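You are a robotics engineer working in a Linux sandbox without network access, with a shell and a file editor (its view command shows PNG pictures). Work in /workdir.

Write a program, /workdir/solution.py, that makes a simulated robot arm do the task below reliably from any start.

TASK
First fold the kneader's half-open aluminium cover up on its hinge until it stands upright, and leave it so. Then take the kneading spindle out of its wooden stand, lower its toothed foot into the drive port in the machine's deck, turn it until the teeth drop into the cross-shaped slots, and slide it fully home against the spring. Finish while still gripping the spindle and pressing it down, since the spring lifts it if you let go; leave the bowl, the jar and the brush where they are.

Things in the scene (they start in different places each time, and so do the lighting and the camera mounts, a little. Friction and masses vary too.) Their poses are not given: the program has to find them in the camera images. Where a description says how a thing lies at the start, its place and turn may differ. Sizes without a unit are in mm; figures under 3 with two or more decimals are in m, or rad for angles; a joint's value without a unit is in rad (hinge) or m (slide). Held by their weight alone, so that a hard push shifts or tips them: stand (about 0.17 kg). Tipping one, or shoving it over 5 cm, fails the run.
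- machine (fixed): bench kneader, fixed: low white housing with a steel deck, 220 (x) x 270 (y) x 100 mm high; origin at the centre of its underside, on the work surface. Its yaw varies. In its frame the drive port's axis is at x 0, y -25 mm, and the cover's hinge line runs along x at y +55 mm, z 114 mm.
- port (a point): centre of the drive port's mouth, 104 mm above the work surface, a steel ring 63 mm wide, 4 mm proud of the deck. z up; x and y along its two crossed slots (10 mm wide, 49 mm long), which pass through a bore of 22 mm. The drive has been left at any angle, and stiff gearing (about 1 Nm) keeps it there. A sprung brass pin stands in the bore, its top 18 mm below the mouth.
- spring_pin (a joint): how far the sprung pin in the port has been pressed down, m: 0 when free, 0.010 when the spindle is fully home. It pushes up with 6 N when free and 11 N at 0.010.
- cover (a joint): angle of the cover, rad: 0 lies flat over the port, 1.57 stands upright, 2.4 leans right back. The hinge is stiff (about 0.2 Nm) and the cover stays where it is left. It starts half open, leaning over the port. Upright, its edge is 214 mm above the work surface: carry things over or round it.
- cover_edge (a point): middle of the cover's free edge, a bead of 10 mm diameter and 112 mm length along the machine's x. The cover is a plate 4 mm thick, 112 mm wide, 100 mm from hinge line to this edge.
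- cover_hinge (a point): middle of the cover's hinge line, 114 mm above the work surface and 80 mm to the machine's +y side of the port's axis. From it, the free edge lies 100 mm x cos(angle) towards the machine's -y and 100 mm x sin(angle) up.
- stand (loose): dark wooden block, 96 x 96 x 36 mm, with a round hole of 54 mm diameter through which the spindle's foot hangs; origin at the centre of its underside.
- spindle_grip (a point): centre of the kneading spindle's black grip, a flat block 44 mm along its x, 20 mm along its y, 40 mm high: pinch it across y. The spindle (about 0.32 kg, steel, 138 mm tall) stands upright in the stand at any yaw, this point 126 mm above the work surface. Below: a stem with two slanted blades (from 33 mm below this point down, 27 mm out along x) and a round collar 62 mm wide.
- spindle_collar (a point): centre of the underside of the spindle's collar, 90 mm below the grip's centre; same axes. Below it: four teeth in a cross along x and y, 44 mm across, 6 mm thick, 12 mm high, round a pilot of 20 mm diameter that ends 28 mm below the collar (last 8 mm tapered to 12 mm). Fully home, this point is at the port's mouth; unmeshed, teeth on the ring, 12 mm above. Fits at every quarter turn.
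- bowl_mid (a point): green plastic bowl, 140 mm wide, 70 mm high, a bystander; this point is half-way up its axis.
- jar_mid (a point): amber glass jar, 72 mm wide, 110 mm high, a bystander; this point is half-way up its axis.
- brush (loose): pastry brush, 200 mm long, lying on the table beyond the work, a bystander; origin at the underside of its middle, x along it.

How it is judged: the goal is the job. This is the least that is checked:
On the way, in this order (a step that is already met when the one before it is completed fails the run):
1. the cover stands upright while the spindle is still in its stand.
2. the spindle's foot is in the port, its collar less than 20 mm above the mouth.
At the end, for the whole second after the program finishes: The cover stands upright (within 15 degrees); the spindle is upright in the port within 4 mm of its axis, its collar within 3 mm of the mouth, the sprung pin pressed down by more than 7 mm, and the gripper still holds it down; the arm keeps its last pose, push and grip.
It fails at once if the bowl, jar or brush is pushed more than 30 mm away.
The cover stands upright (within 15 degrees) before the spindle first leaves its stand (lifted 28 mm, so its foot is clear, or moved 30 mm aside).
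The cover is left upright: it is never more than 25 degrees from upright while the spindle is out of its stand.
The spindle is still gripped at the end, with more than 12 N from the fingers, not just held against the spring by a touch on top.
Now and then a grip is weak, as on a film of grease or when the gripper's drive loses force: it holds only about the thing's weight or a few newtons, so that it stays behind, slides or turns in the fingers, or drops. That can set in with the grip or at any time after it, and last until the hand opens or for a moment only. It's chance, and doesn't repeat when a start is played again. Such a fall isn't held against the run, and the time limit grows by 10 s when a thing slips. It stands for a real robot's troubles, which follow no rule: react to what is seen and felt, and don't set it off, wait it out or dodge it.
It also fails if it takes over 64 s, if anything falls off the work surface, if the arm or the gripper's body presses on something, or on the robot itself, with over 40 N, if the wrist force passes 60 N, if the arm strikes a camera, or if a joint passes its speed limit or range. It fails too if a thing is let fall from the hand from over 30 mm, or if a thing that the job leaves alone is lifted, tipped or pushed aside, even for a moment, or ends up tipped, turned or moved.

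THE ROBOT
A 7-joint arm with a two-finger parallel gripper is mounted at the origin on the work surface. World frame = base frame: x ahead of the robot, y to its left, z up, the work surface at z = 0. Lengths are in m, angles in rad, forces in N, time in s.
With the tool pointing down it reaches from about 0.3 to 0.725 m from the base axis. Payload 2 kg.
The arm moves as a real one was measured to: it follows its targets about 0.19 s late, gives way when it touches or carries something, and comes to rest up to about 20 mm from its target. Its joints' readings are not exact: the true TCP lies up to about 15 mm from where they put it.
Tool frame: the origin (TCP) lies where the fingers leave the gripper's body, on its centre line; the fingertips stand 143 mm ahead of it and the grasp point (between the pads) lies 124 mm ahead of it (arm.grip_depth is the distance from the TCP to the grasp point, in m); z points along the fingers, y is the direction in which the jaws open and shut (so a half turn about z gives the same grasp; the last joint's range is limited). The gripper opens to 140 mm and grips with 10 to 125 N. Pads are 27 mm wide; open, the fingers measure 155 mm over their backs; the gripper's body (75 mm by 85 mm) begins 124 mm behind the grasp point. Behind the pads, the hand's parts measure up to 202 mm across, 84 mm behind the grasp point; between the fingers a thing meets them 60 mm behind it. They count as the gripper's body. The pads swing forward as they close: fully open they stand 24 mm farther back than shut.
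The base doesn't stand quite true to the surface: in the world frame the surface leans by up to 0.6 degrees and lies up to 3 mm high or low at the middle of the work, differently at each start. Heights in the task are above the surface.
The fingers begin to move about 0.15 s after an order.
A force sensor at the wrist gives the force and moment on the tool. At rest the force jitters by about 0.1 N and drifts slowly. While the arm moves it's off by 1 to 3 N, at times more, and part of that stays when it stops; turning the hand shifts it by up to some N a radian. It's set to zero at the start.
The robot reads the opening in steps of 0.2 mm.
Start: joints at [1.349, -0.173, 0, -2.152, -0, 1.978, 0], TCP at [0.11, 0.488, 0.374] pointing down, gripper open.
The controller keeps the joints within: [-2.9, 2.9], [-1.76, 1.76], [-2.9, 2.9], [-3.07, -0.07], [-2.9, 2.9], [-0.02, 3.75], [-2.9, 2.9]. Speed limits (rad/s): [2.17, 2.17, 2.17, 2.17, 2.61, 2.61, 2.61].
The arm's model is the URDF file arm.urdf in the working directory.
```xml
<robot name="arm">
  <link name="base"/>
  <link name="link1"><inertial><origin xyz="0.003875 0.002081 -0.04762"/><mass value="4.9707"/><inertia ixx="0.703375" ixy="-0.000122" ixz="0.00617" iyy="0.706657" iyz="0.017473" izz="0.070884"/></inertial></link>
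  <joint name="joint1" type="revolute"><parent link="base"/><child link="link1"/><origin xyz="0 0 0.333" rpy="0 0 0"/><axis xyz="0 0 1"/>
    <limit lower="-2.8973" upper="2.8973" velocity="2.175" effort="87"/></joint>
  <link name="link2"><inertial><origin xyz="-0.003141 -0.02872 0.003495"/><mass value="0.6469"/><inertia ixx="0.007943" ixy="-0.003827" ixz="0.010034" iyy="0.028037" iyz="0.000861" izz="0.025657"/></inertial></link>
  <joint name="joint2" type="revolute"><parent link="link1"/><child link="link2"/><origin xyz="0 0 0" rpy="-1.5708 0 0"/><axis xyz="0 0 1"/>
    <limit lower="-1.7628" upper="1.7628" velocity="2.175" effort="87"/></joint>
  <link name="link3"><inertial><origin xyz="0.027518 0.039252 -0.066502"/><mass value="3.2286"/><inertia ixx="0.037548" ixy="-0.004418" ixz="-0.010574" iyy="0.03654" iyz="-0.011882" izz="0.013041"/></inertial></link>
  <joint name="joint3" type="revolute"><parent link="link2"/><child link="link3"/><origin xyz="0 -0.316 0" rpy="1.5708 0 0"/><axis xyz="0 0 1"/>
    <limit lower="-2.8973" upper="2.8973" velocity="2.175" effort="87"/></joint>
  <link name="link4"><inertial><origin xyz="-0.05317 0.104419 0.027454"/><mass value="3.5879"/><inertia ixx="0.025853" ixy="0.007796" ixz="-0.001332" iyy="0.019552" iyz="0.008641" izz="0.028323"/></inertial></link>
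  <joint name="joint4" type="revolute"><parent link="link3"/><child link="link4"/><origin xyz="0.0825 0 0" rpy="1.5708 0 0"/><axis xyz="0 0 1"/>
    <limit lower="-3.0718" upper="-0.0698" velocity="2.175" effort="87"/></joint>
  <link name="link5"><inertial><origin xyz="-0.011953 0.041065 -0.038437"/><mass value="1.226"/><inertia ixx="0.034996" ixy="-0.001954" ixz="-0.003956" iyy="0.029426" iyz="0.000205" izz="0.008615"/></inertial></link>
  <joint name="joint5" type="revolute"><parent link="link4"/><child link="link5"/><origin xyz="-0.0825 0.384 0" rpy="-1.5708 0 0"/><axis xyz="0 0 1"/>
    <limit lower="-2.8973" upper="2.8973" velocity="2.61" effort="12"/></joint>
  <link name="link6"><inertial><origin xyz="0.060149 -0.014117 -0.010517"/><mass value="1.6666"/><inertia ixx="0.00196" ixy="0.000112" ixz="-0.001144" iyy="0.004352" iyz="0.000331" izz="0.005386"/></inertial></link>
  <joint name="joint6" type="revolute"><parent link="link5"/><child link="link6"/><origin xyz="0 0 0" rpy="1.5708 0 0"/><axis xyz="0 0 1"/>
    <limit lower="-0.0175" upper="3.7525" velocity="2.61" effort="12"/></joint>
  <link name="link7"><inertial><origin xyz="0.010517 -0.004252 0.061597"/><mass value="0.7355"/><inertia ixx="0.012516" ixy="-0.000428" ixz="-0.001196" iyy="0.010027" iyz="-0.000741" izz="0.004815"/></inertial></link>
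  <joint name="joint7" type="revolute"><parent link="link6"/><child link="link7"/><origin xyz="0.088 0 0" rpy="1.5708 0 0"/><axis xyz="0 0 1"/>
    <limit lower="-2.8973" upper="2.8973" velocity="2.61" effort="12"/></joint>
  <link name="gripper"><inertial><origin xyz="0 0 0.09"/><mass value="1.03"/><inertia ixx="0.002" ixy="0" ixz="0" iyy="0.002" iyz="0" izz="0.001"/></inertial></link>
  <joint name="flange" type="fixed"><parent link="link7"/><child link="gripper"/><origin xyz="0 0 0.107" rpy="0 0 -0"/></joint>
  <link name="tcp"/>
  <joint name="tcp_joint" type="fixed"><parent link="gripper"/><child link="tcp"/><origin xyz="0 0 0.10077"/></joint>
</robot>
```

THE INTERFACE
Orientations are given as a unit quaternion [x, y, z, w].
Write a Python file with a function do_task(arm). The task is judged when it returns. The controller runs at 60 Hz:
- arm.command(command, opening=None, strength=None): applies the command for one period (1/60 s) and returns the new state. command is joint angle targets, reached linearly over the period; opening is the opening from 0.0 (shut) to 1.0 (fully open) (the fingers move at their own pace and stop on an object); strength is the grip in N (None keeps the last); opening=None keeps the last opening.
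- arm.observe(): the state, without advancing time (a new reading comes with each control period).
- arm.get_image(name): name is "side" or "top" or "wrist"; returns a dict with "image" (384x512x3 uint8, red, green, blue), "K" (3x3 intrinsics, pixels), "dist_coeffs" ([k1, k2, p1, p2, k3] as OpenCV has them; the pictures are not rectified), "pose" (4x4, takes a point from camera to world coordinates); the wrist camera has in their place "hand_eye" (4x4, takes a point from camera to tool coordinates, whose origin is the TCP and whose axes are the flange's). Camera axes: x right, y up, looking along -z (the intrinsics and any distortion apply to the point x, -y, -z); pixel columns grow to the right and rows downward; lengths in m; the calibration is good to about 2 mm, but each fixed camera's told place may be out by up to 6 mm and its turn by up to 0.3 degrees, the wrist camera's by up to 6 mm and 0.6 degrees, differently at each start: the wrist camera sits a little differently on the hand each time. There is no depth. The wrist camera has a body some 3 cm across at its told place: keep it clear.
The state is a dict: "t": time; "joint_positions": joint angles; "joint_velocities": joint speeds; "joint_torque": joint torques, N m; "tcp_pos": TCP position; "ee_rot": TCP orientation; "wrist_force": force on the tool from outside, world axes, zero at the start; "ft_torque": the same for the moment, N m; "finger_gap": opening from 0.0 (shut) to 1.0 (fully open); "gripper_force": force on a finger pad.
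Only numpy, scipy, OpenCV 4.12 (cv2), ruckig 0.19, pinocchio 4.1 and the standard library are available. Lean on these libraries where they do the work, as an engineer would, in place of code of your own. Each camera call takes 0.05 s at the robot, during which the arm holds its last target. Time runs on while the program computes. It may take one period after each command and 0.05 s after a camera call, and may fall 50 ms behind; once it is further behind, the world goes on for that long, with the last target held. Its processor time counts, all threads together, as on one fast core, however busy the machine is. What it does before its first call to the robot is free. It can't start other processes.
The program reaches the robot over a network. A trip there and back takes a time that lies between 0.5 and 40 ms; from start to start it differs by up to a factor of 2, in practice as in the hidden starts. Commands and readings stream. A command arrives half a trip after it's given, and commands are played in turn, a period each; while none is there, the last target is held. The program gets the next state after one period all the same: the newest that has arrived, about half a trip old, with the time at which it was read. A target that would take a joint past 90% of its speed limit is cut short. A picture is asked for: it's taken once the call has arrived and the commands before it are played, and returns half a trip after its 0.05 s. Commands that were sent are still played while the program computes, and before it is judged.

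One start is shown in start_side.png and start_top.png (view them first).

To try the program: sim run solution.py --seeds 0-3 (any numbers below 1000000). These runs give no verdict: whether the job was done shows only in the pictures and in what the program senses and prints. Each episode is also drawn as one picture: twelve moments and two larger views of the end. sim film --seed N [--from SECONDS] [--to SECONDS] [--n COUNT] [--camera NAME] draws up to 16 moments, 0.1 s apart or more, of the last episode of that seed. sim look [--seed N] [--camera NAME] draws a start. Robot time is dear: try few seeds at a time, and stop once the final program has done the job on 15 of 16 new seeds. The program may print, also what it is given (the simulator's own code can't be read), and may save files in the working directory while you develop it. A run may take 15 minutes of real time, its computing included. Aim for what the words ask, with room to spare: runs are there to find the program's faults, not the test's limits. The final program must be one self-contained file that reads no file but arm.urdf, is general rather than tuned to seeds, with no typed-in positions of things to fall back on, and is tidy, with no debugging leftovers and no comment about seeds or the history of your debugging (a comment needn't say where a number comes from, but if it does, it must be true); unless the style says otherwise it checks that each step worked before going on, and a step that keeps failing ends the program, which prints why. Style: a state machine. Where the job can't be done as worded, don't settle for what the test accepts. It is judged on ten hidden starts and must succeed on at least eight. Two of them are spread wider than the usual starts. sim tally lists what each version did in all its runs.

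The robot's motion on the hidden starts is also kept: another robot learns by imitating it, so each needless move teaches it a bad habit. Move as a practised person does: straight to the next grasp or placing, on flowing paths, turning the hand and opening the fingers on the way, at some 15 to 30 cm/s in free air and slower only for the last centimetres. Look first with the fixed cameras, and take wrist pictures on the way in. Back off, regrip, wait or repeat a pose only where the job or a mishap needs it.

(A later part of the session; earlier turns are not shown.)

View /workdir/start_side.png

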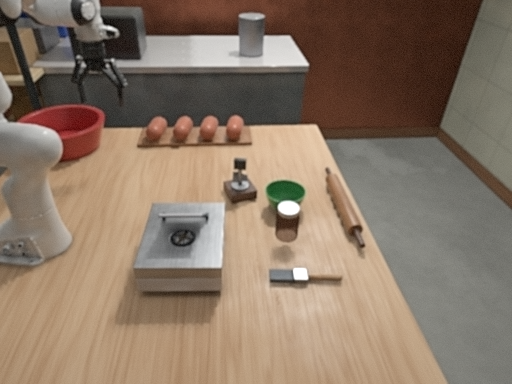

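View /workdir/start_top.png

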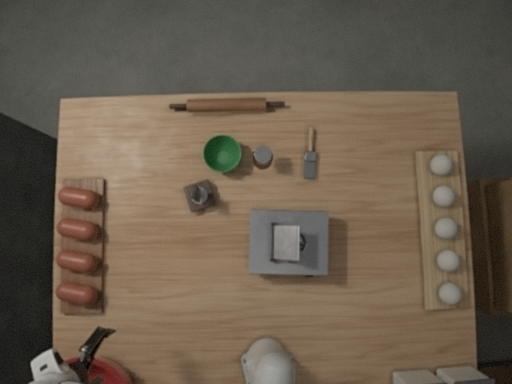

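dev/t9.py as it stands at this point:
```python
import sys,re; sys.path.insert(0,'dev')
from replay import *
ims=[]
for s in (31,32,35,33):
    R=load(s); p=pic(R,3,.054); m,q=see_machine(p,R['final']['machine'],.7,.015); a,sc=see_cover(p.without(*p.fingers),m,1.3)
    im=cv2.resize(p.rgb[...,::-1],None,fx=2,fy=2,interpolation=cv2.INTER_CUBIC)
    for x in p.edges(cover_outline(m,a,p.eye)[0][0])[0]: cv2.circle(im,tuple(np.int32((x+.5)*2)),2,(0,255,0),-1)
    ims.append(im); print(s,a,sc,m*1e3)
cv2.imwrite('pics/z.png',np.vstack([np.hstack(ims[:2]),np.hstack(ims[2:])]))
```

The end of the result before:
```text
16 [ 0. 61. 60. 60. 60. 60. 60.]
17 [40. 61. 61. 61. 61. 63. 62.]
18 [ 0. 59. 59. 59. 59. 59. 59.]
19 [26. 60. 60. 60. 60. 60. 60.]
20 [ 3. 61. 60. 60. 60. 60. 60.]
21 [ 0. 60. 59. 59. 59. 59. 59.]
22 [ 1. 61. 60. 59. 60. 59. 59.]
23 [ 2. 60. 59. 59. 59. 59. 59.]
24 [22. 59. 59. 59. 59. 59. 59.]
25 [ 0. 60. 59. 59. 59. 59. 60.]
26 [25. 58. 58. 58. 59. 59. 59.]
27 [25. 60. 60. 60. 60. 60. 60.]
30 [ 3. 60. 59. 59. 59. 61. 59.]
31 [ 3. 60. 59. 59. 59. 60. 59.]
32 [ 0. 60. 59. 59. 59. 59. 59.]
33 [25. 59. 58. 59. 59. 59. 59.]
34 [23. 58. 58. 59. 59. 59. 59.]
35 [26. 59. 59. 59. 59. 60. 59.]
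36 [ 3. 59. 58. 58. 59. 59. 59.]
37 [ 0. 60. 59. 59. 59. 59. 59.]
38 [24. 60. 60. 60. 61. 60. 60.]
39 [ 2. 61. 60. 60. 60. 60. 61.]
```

```bash
cd /workdir && sim run solution.py --seeds 100-107 2>&1 | tee /tmp/final1.txt | grep -E "^seed|peaks|setback|giving|done|Trace|Error|fail|drawn" | sed 's/peaks (.*limit)//'
```

```text
seed 100: ran (13.97 s, 0.07 s of it while the program computed)
  : {'wrist_N': 20.07, 'joint_speed': 0.3}
    12.67 s  done: cover at 91 degrees, pressing with 23 N, collar -0.7 mm from the mouth
seed 101: ran (15.17 s, 0.07 s of it while the program computed)
  : {'wrist_N': 17.11, 'joint_speed': 0.58}
    13.86 s  done: cover at 88 degrees, pressing with 20 N, collar -2.2 mm from the mouth
seed 102: ran (12.52 s, 0.07 s of it while the program computed)
  : {'wrist_N': 20.75, 'joint_speed': 0.39}
    11.22 s  done: cover at 89 degrees, pressing with 23 N, collar -0.9 mm from the mouth
seed 103: ran (14.07 s, 0.08 s of it while the program computed)
  : {'wrist_N': 19.9, 'joint_speed': 0.36}
    12.76 s  done: cover at 91 degrees, pressing with 24 N, collar -0.4 mm from the mouth
seed 104: ran (14.06 s, 0.07 s of it while the program computed)
  : {'wrist_N': 19.18, 'joint_speed': 0.28}
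    12.74 s  done: cover at 88 degrees, pressing with 22 N, collar -0.7 mm from the mouth
seed 105: ran (16.74 s, 0.07 s of it while the program computed)
  : {'wrist_N': 15.6, 'joint_speed': 0.45}
    15.43 s  done: cover at 88 degrees, pressing with 19 N, collar -5.3 mm from the mouth
seed 106: ran (15.28 s, 0.07 s of it while the program computed)
  : {'wrist_N': 21.75, 'joint_speed': 0.47}
    13.97 s  done: cover at 88 degrees, pressing with 24 N, collar -0.5 mm from the mouth
seed 107: ran (14.49 s, 0.08 s of it while the program computed)
  : {'wrist_N': 19.44, 'joint_speed': 0.31}
    13.18 s  done: cover at 89 degrees, pressing with 22 N, collar -1.8 mm from the mouth
seed 100 drawn, picture: /workdir/pics/film_67_100.png
seed 101 drawn, picture: /workdir/pics/film_67_101.png
seed 102 drawn, picture: /workdir/pics/film_67_102.png
seed 103 drawn, picture: /workdir/pics/film_67_103.png
seed 104 drawn, picture: /workdir/pics/film_67_104.png
seed 105 drawn, picture: /workdir/pics/film_67_105.png
seed 106 drawn, picture: /workdir/pics/film_67_106.png
seed 107 drawn, picture: /workdir/pics/film_67_107.png
```

View /workdir/pics/film_67_105.png

```bash
cd /workdir && python - <<'P'
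import cv2,numpy as np
ims=[]
for s in range(100,108):
    im=cv2.imread(f'pics/film_67_{s}.png')[675:,:600]; c=cv2.resize(im[130:400,160:430],None,fx=1.8,fy=1.8,interpolation=cv2.INTER_CUBIC); cv2.putText(c,str(s),(5,22),0,.8,(0,0,255),2); ims.append(c)
cv2.imwrite('pics/z.png',np.vstack([np.hstack(ims[:4]),np.hstack(ims[4:])]))
P
```

View /workdir/pics/z.png

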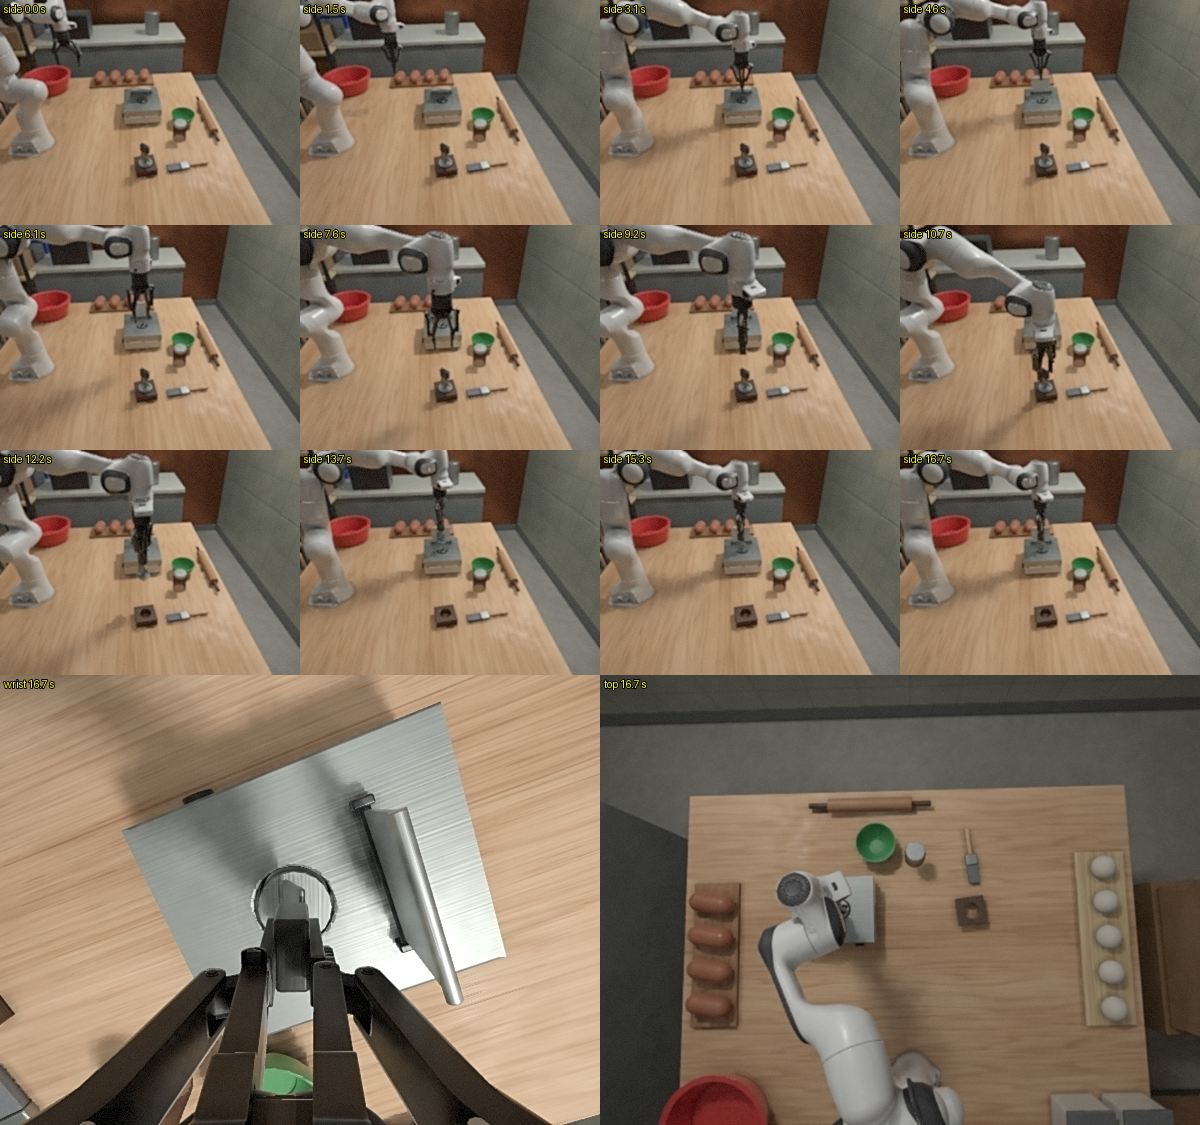

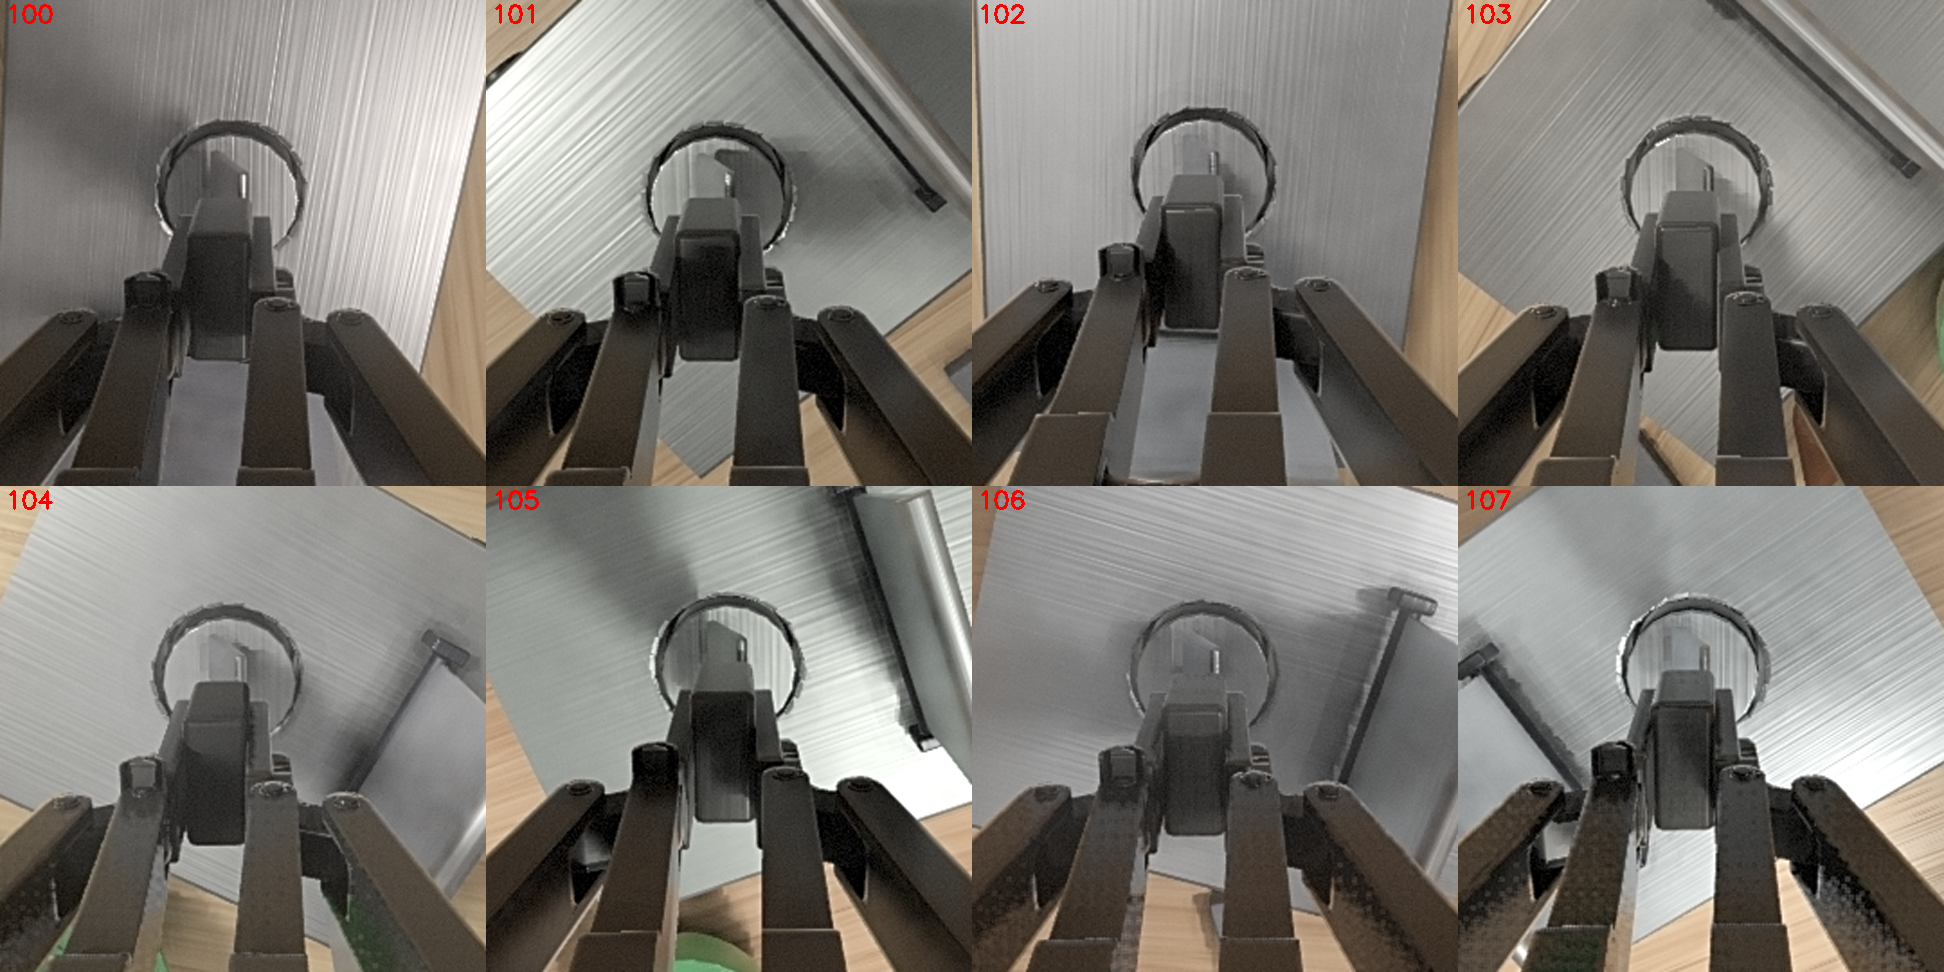

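```bash
cd /workdir && sim run solution.py --seeds 108-115 2>&1 | tee /tmp/final2.txt | grep -E "^seed|peaks|setback|giving|done|Trace|Error|fail|drawn" | sed 's/peaks (.*limit)//'; sim tally | tail -4
```

```text
seed 108: ran (14.82 s, 0.09 s of it while the program computed)
  : {'wrist_N': 19.62, 'joint_speed': 0.3}
    13.52 s  done: cover at 89 degrees, pressing with 23 N, collar -1.1 mm from the mouth
seed 109: ran (15.47 s, 0.09 s of it while the program computed)
  : {'wrist_N': 17.0, 'joint_speed': 0.45}
    14.15 s  done: cover at 89 degrees, pressing with 21 N, collar -1.6 mm from the mouth
seed 110: ran (14.51 s, 0.11 s of it while the program computed)
  : {'wrist_N': 21.66, 'joint_speed': 0.41}
    13.20 s  done: cover at 89 degrees, pressing with 25 N, collar +0.3 mm from the mouth
seed 111: ran (15.63 s, 0.08 s of it while the program computed)
  : {'wrist_N': 21.75, 'joint_speed': 0.48}
    14.32 s  done: cover at 89 degrees, pressing with 24 N, collar +0.2 mm from the mouth
seed 112: ran (13.54 s, 0.07 s of it while the program computed)
  : {'wrist_N': 21.79, 'joint_speed': 0.27}
    12.23 s  done: cover at 89 degrees, pressing with 25 N, collar +0.2 mm from the mouth
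seed 113: ran (13.17 s, 0.07 s of it while the program computed)
  : {'wrist_N': 24.0, 'joint_speed': 0.34}
    11.86 s  done: cover at 88 degrees, pressing with 27 N, collar +2.5 mm from the mouth
seed 114: ran (17.17 s, 0.07 s of it while the program computed)
  : {'wrist_N': 20.09, 'joint_speed': 0.63}
    15.85 s  done: cover at 89 degrees, pressing with 22 N, collar -1.0 mm from the mouth
seed 115: ran (17.21 s, 0.08 s of it while the program computed)
  : {'wrist_N': 19.02, 'joint_speed': 0.66}
     4.66 s  setback: the wrist camera doesn't make out the deck
    15.89 s  done: cover at 86 degrees, pressing with 23 N, collar -0.8 mm from the mouth
seed 108 drawn, picture: /workdir/pics/film_75_108.png
seed 109 drawn, picture: /workdir/pics/film_75_109.png
seed 110 drawn, picture: /workdir/pics/film_75_110.png
seed 111 drawn, picture: /workdir/pics/film_75_111.png
seed 112 drawn, picture: /workdir/pics/film_75_112.png
seed 113 drawn, picture: /workdir/pics/film_75_113.png
seed 114 drawn, picture: /workdir/pics/film_75_114.png
seed 115 drawn, picture: /workdir/pics/film_75_115.png
version 10, dev/_run.py: 2 runs, on seeds 16,20; peak wrist force 21 N, highest fall 0 mm, largest shift of a thing to be left alone 0 mm
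version 11, dev/_run.py: 6 runs, on seeds 30-35; peak wrist force 33 N, highest fall 46 mm, largest shift of a thing to be left alone 0 mm
version 12, dev/_run.py: 4 runs, on seeds 36-39; peak wrist force 21 N, highest fall 2 mm, largest shift of a thing to be left alone 0 mm
version 13, solution.py as it stands: 16 runs, on seeds 100-115; peak wrist force 24 N, highest fall 0 mm, largest shift of a thing to be left alone 0 mm
```

```bash
cd /workdir && sed -n '/^seed 115: ran/,/done/p' /tmp/final2.txt; python - <<'P'
import cv2,numpy as np
ims=[]
for s in range(108,116):
    im=cv2.imread(f'pics/film_75_{s}.png')[675:,:600]; c=cv2.resize(im[130:400,160:430],None,fx=1.8,fy=1.8,interpolation=cv2.INTER_CUBIC); cv2.putText(c,str(s),(5,22),0,.8,(0,0,255),2); ims.append(c)
cv2.imwrite('pics/z.png',np.vstack([np.hstack(ims[:4]),np.hstack(ims[4:])]))
P
sim film --seed 115 --from 3.2 --to 6.2 --n 16 --camera wrist
```

View /workdir/pics/z.png

View /workdir/pics/film_75_115.png

```text
seed 115: ran (17.21 s, 0.08 s of it while the program computed)
  peaks (forces smoothed over 0.04 s; joint_speed as a share of its limit): {'wrist_N': 19.02, 'joint_speed': 0.66}
  printed:
     0.00 s  survey
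     0.33 s  reach_cover
     4.66 s  setback: the wrist camera doesn't make out the deck
     4.66 s  reach_cover
     4.79 s  raise_cover
     6.99 s  check_cover
     7.31 s  reach_spindle
    10.64 s  grip
    11.03 s  lift
    11.57 s  carry
    14.18 s  insert
    15.03 s  press
    15.79 s  check_seat
    15.89 s  done: cover at 86 degrees, pressing with 23 N, collar -0.8 mm from the mouth
picture: /workdir/pics/part_0_115.png
```

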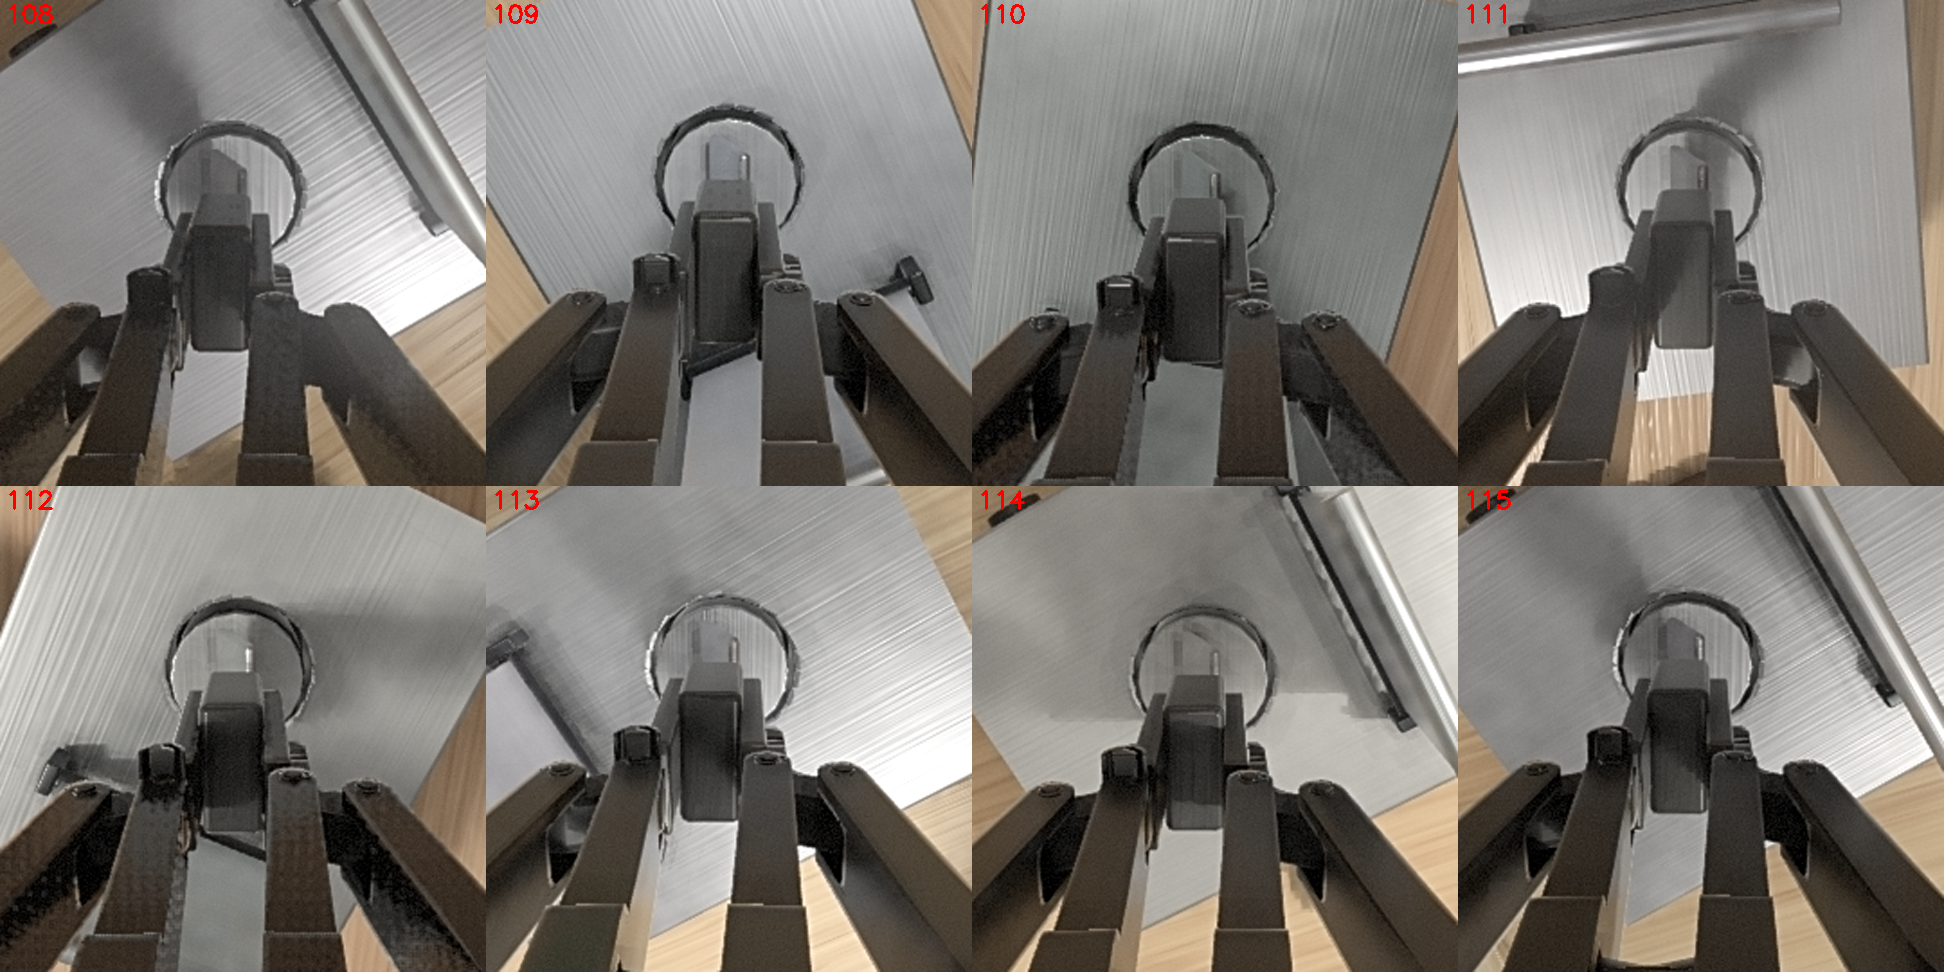

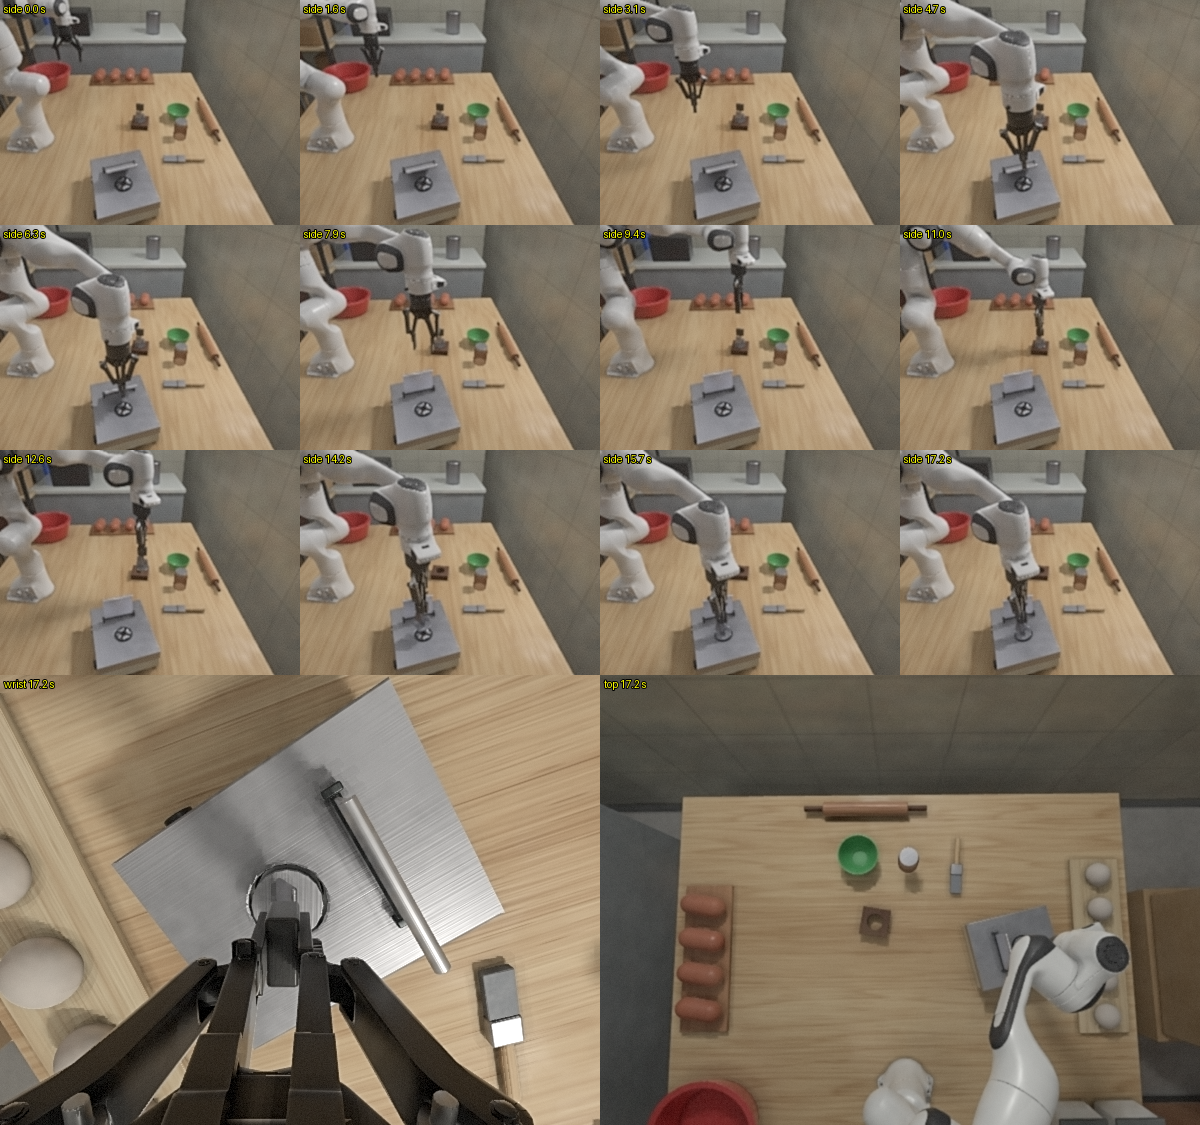

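View /workdir/pics/part_0_115.png

```bash
cd /workdir && grep -nE "DBG|seed|TODO|print\(" solution.py; grep -n "#" solution.py | grep -v "^[0-9]*:# ---"; wc -l solution.py; cat > /tmp/q.py <<'P'
import pickle
for s in list(range(16,40)):
    try: R=pickle.load(open(f'/workdir/data/r{s}.pkl','rb'))
    except: continue
    print(s,[round(f[2],2) for f in R['fits'] if f[0]==3],end='; ')
P
python /tmp/q.py
```

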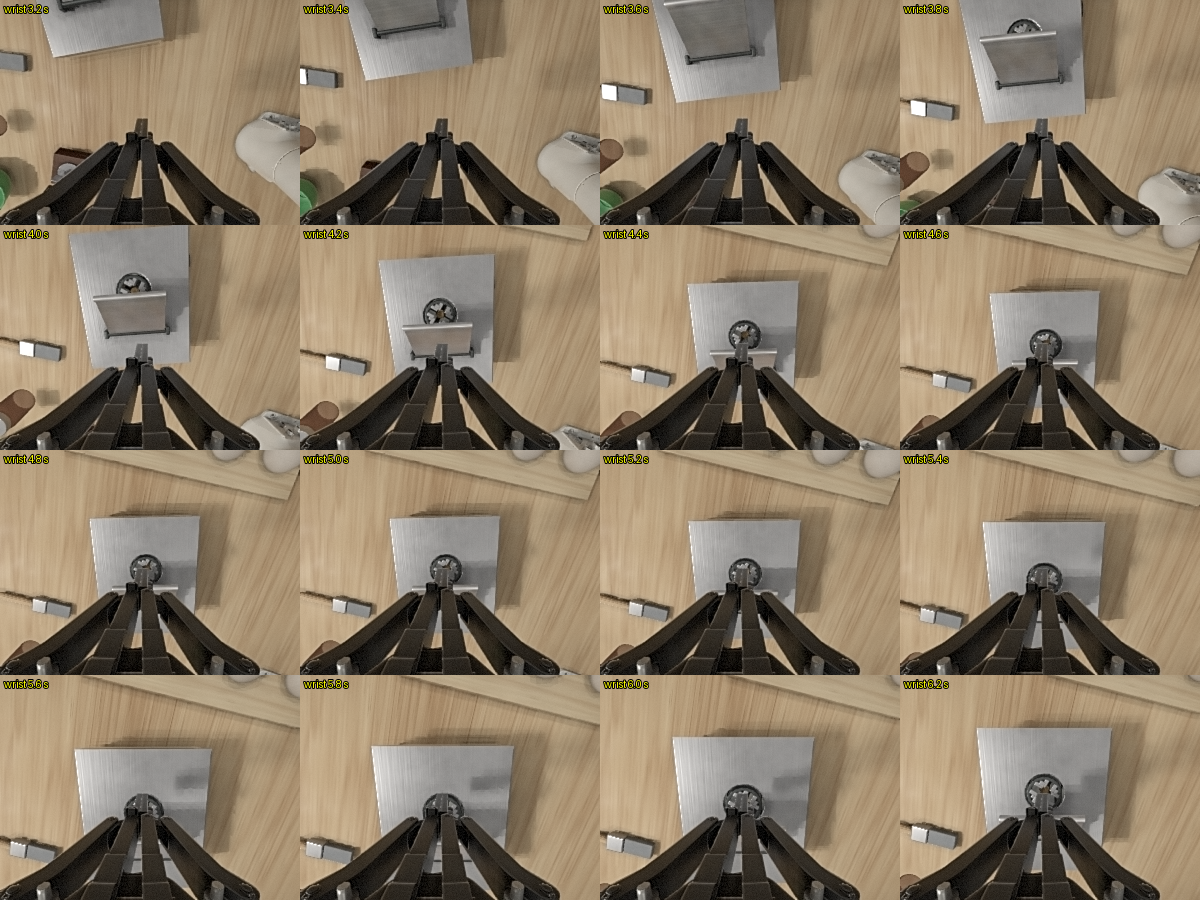

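```text
761:        print(f"{self.robot.now:5.2f} s  {message}")
26:# The things. Machine points are in its own frame; the spindle's frame is at its grip's centre.
38:# The hand, along the tool's z from the TCP.
43:# How the job is done.
47:TURN_RADIUS = 0.22  # a radian of turn takes as long as this much travel
49:CARRY_HEIGHT, HOVER_HEIGHT = PILOT_LENGTH + 0.050, PILOT_LENGTH + 0.016  # of the collar above the port
53:SLIP_SEEN = 0.0055  # less than this can't be told from the noise of the wrist picture
98:# An outline is a list of parts (elements, sense). An element is a pair of close points on an
99:# edge. The sense weighs how brightness and warmth rise outward across it; ANY takes any change.
133:# What shows between the fingers: the collar's near half and the ends of the grip's top.
164:        self.tones[..., 0] = np.log(self.tones[..., 0] + 20)  # brightness, warmth
269:MAP_CENTRE, MAP_CELLS, MAP_STEP = np.array([0.45, 0.0]), (200, 340), 0.004  # covers the arm's reach
347:    picture = Picture(shot, shot["hand_eye"], warmth=(0.02, -0.02, 0))  # tells the brown pads from red things too
381:    rod = HINGE + box((-0.066, 0.066), (-0.006, 0.006), (-0.004, 0.004))  # it resembles the bead
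397:        return 0.0  # hidden: they will have to be found by turning
548:    PIVOT = frame([0, 0, TIP_OPEN])  # the open pads fix the camera's view of this point
598:        self.touching = False  # in contact, the servo's integral is held
599:        self.load, self.wanted_load = 0.0, 0.0  # upward force that the arm is to exert
741:        self.machine = self.stand = self.spindle = None  # poses in the world
742:        self.held = None  # the spindle's pose in the hand
743:        self.cover = self.slots = None  # angles
744:        self.unloaded = np.zeros(3)  # wrist force before the spindle touches the port
745:        self.first_touch = None  # the hand's height when the pin or the ring first pushed back
771:    # Where things are, and what is in the way
870:    # States
916:        contact, sweep = self.pusher_pose(first), max(UPRIGHT + 0.07 - first, 0.0)  # the arm gives way a little
1112:        way = np.sign(robot.state["joint_positions"][6]) or 1.0  # the long sweep unwinds the wrist
1153:    for _ in range(2):  # touch memory now, while time is free, so that image work later doesn't wait for it
1155 solution.py
16 [np.float64(0.94)]; 17 [np.float64(0.94)]; 18 [np.float64(0.98)]; 19 [np.float64(0.95)]; 20 [np.float64(0.98)]; 21 [np.float64(0.97)]; 22 [np.float64(0.99)]; 23 [np.float64(0.98)]; 24 [np.float64(0.94)]; 25 [np.float64(0.96)]; 26 [np.float64(0.93)]; 27 [np.float64(0.98)]; 30 [np.float64(0.97)]; 31 [np.float64(0.93)]; 32 [np.float64(0.9)]; 33 [np.float64(0.95)]; 34 [np.float64(0.97)]; 35 [np.float64(1.0)]; 36 [np.float64(0.98)]; 37 [np.float64(0.96)]; 38 [np.float64(0.98)]; 39 [np.float64(0.94)];
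```

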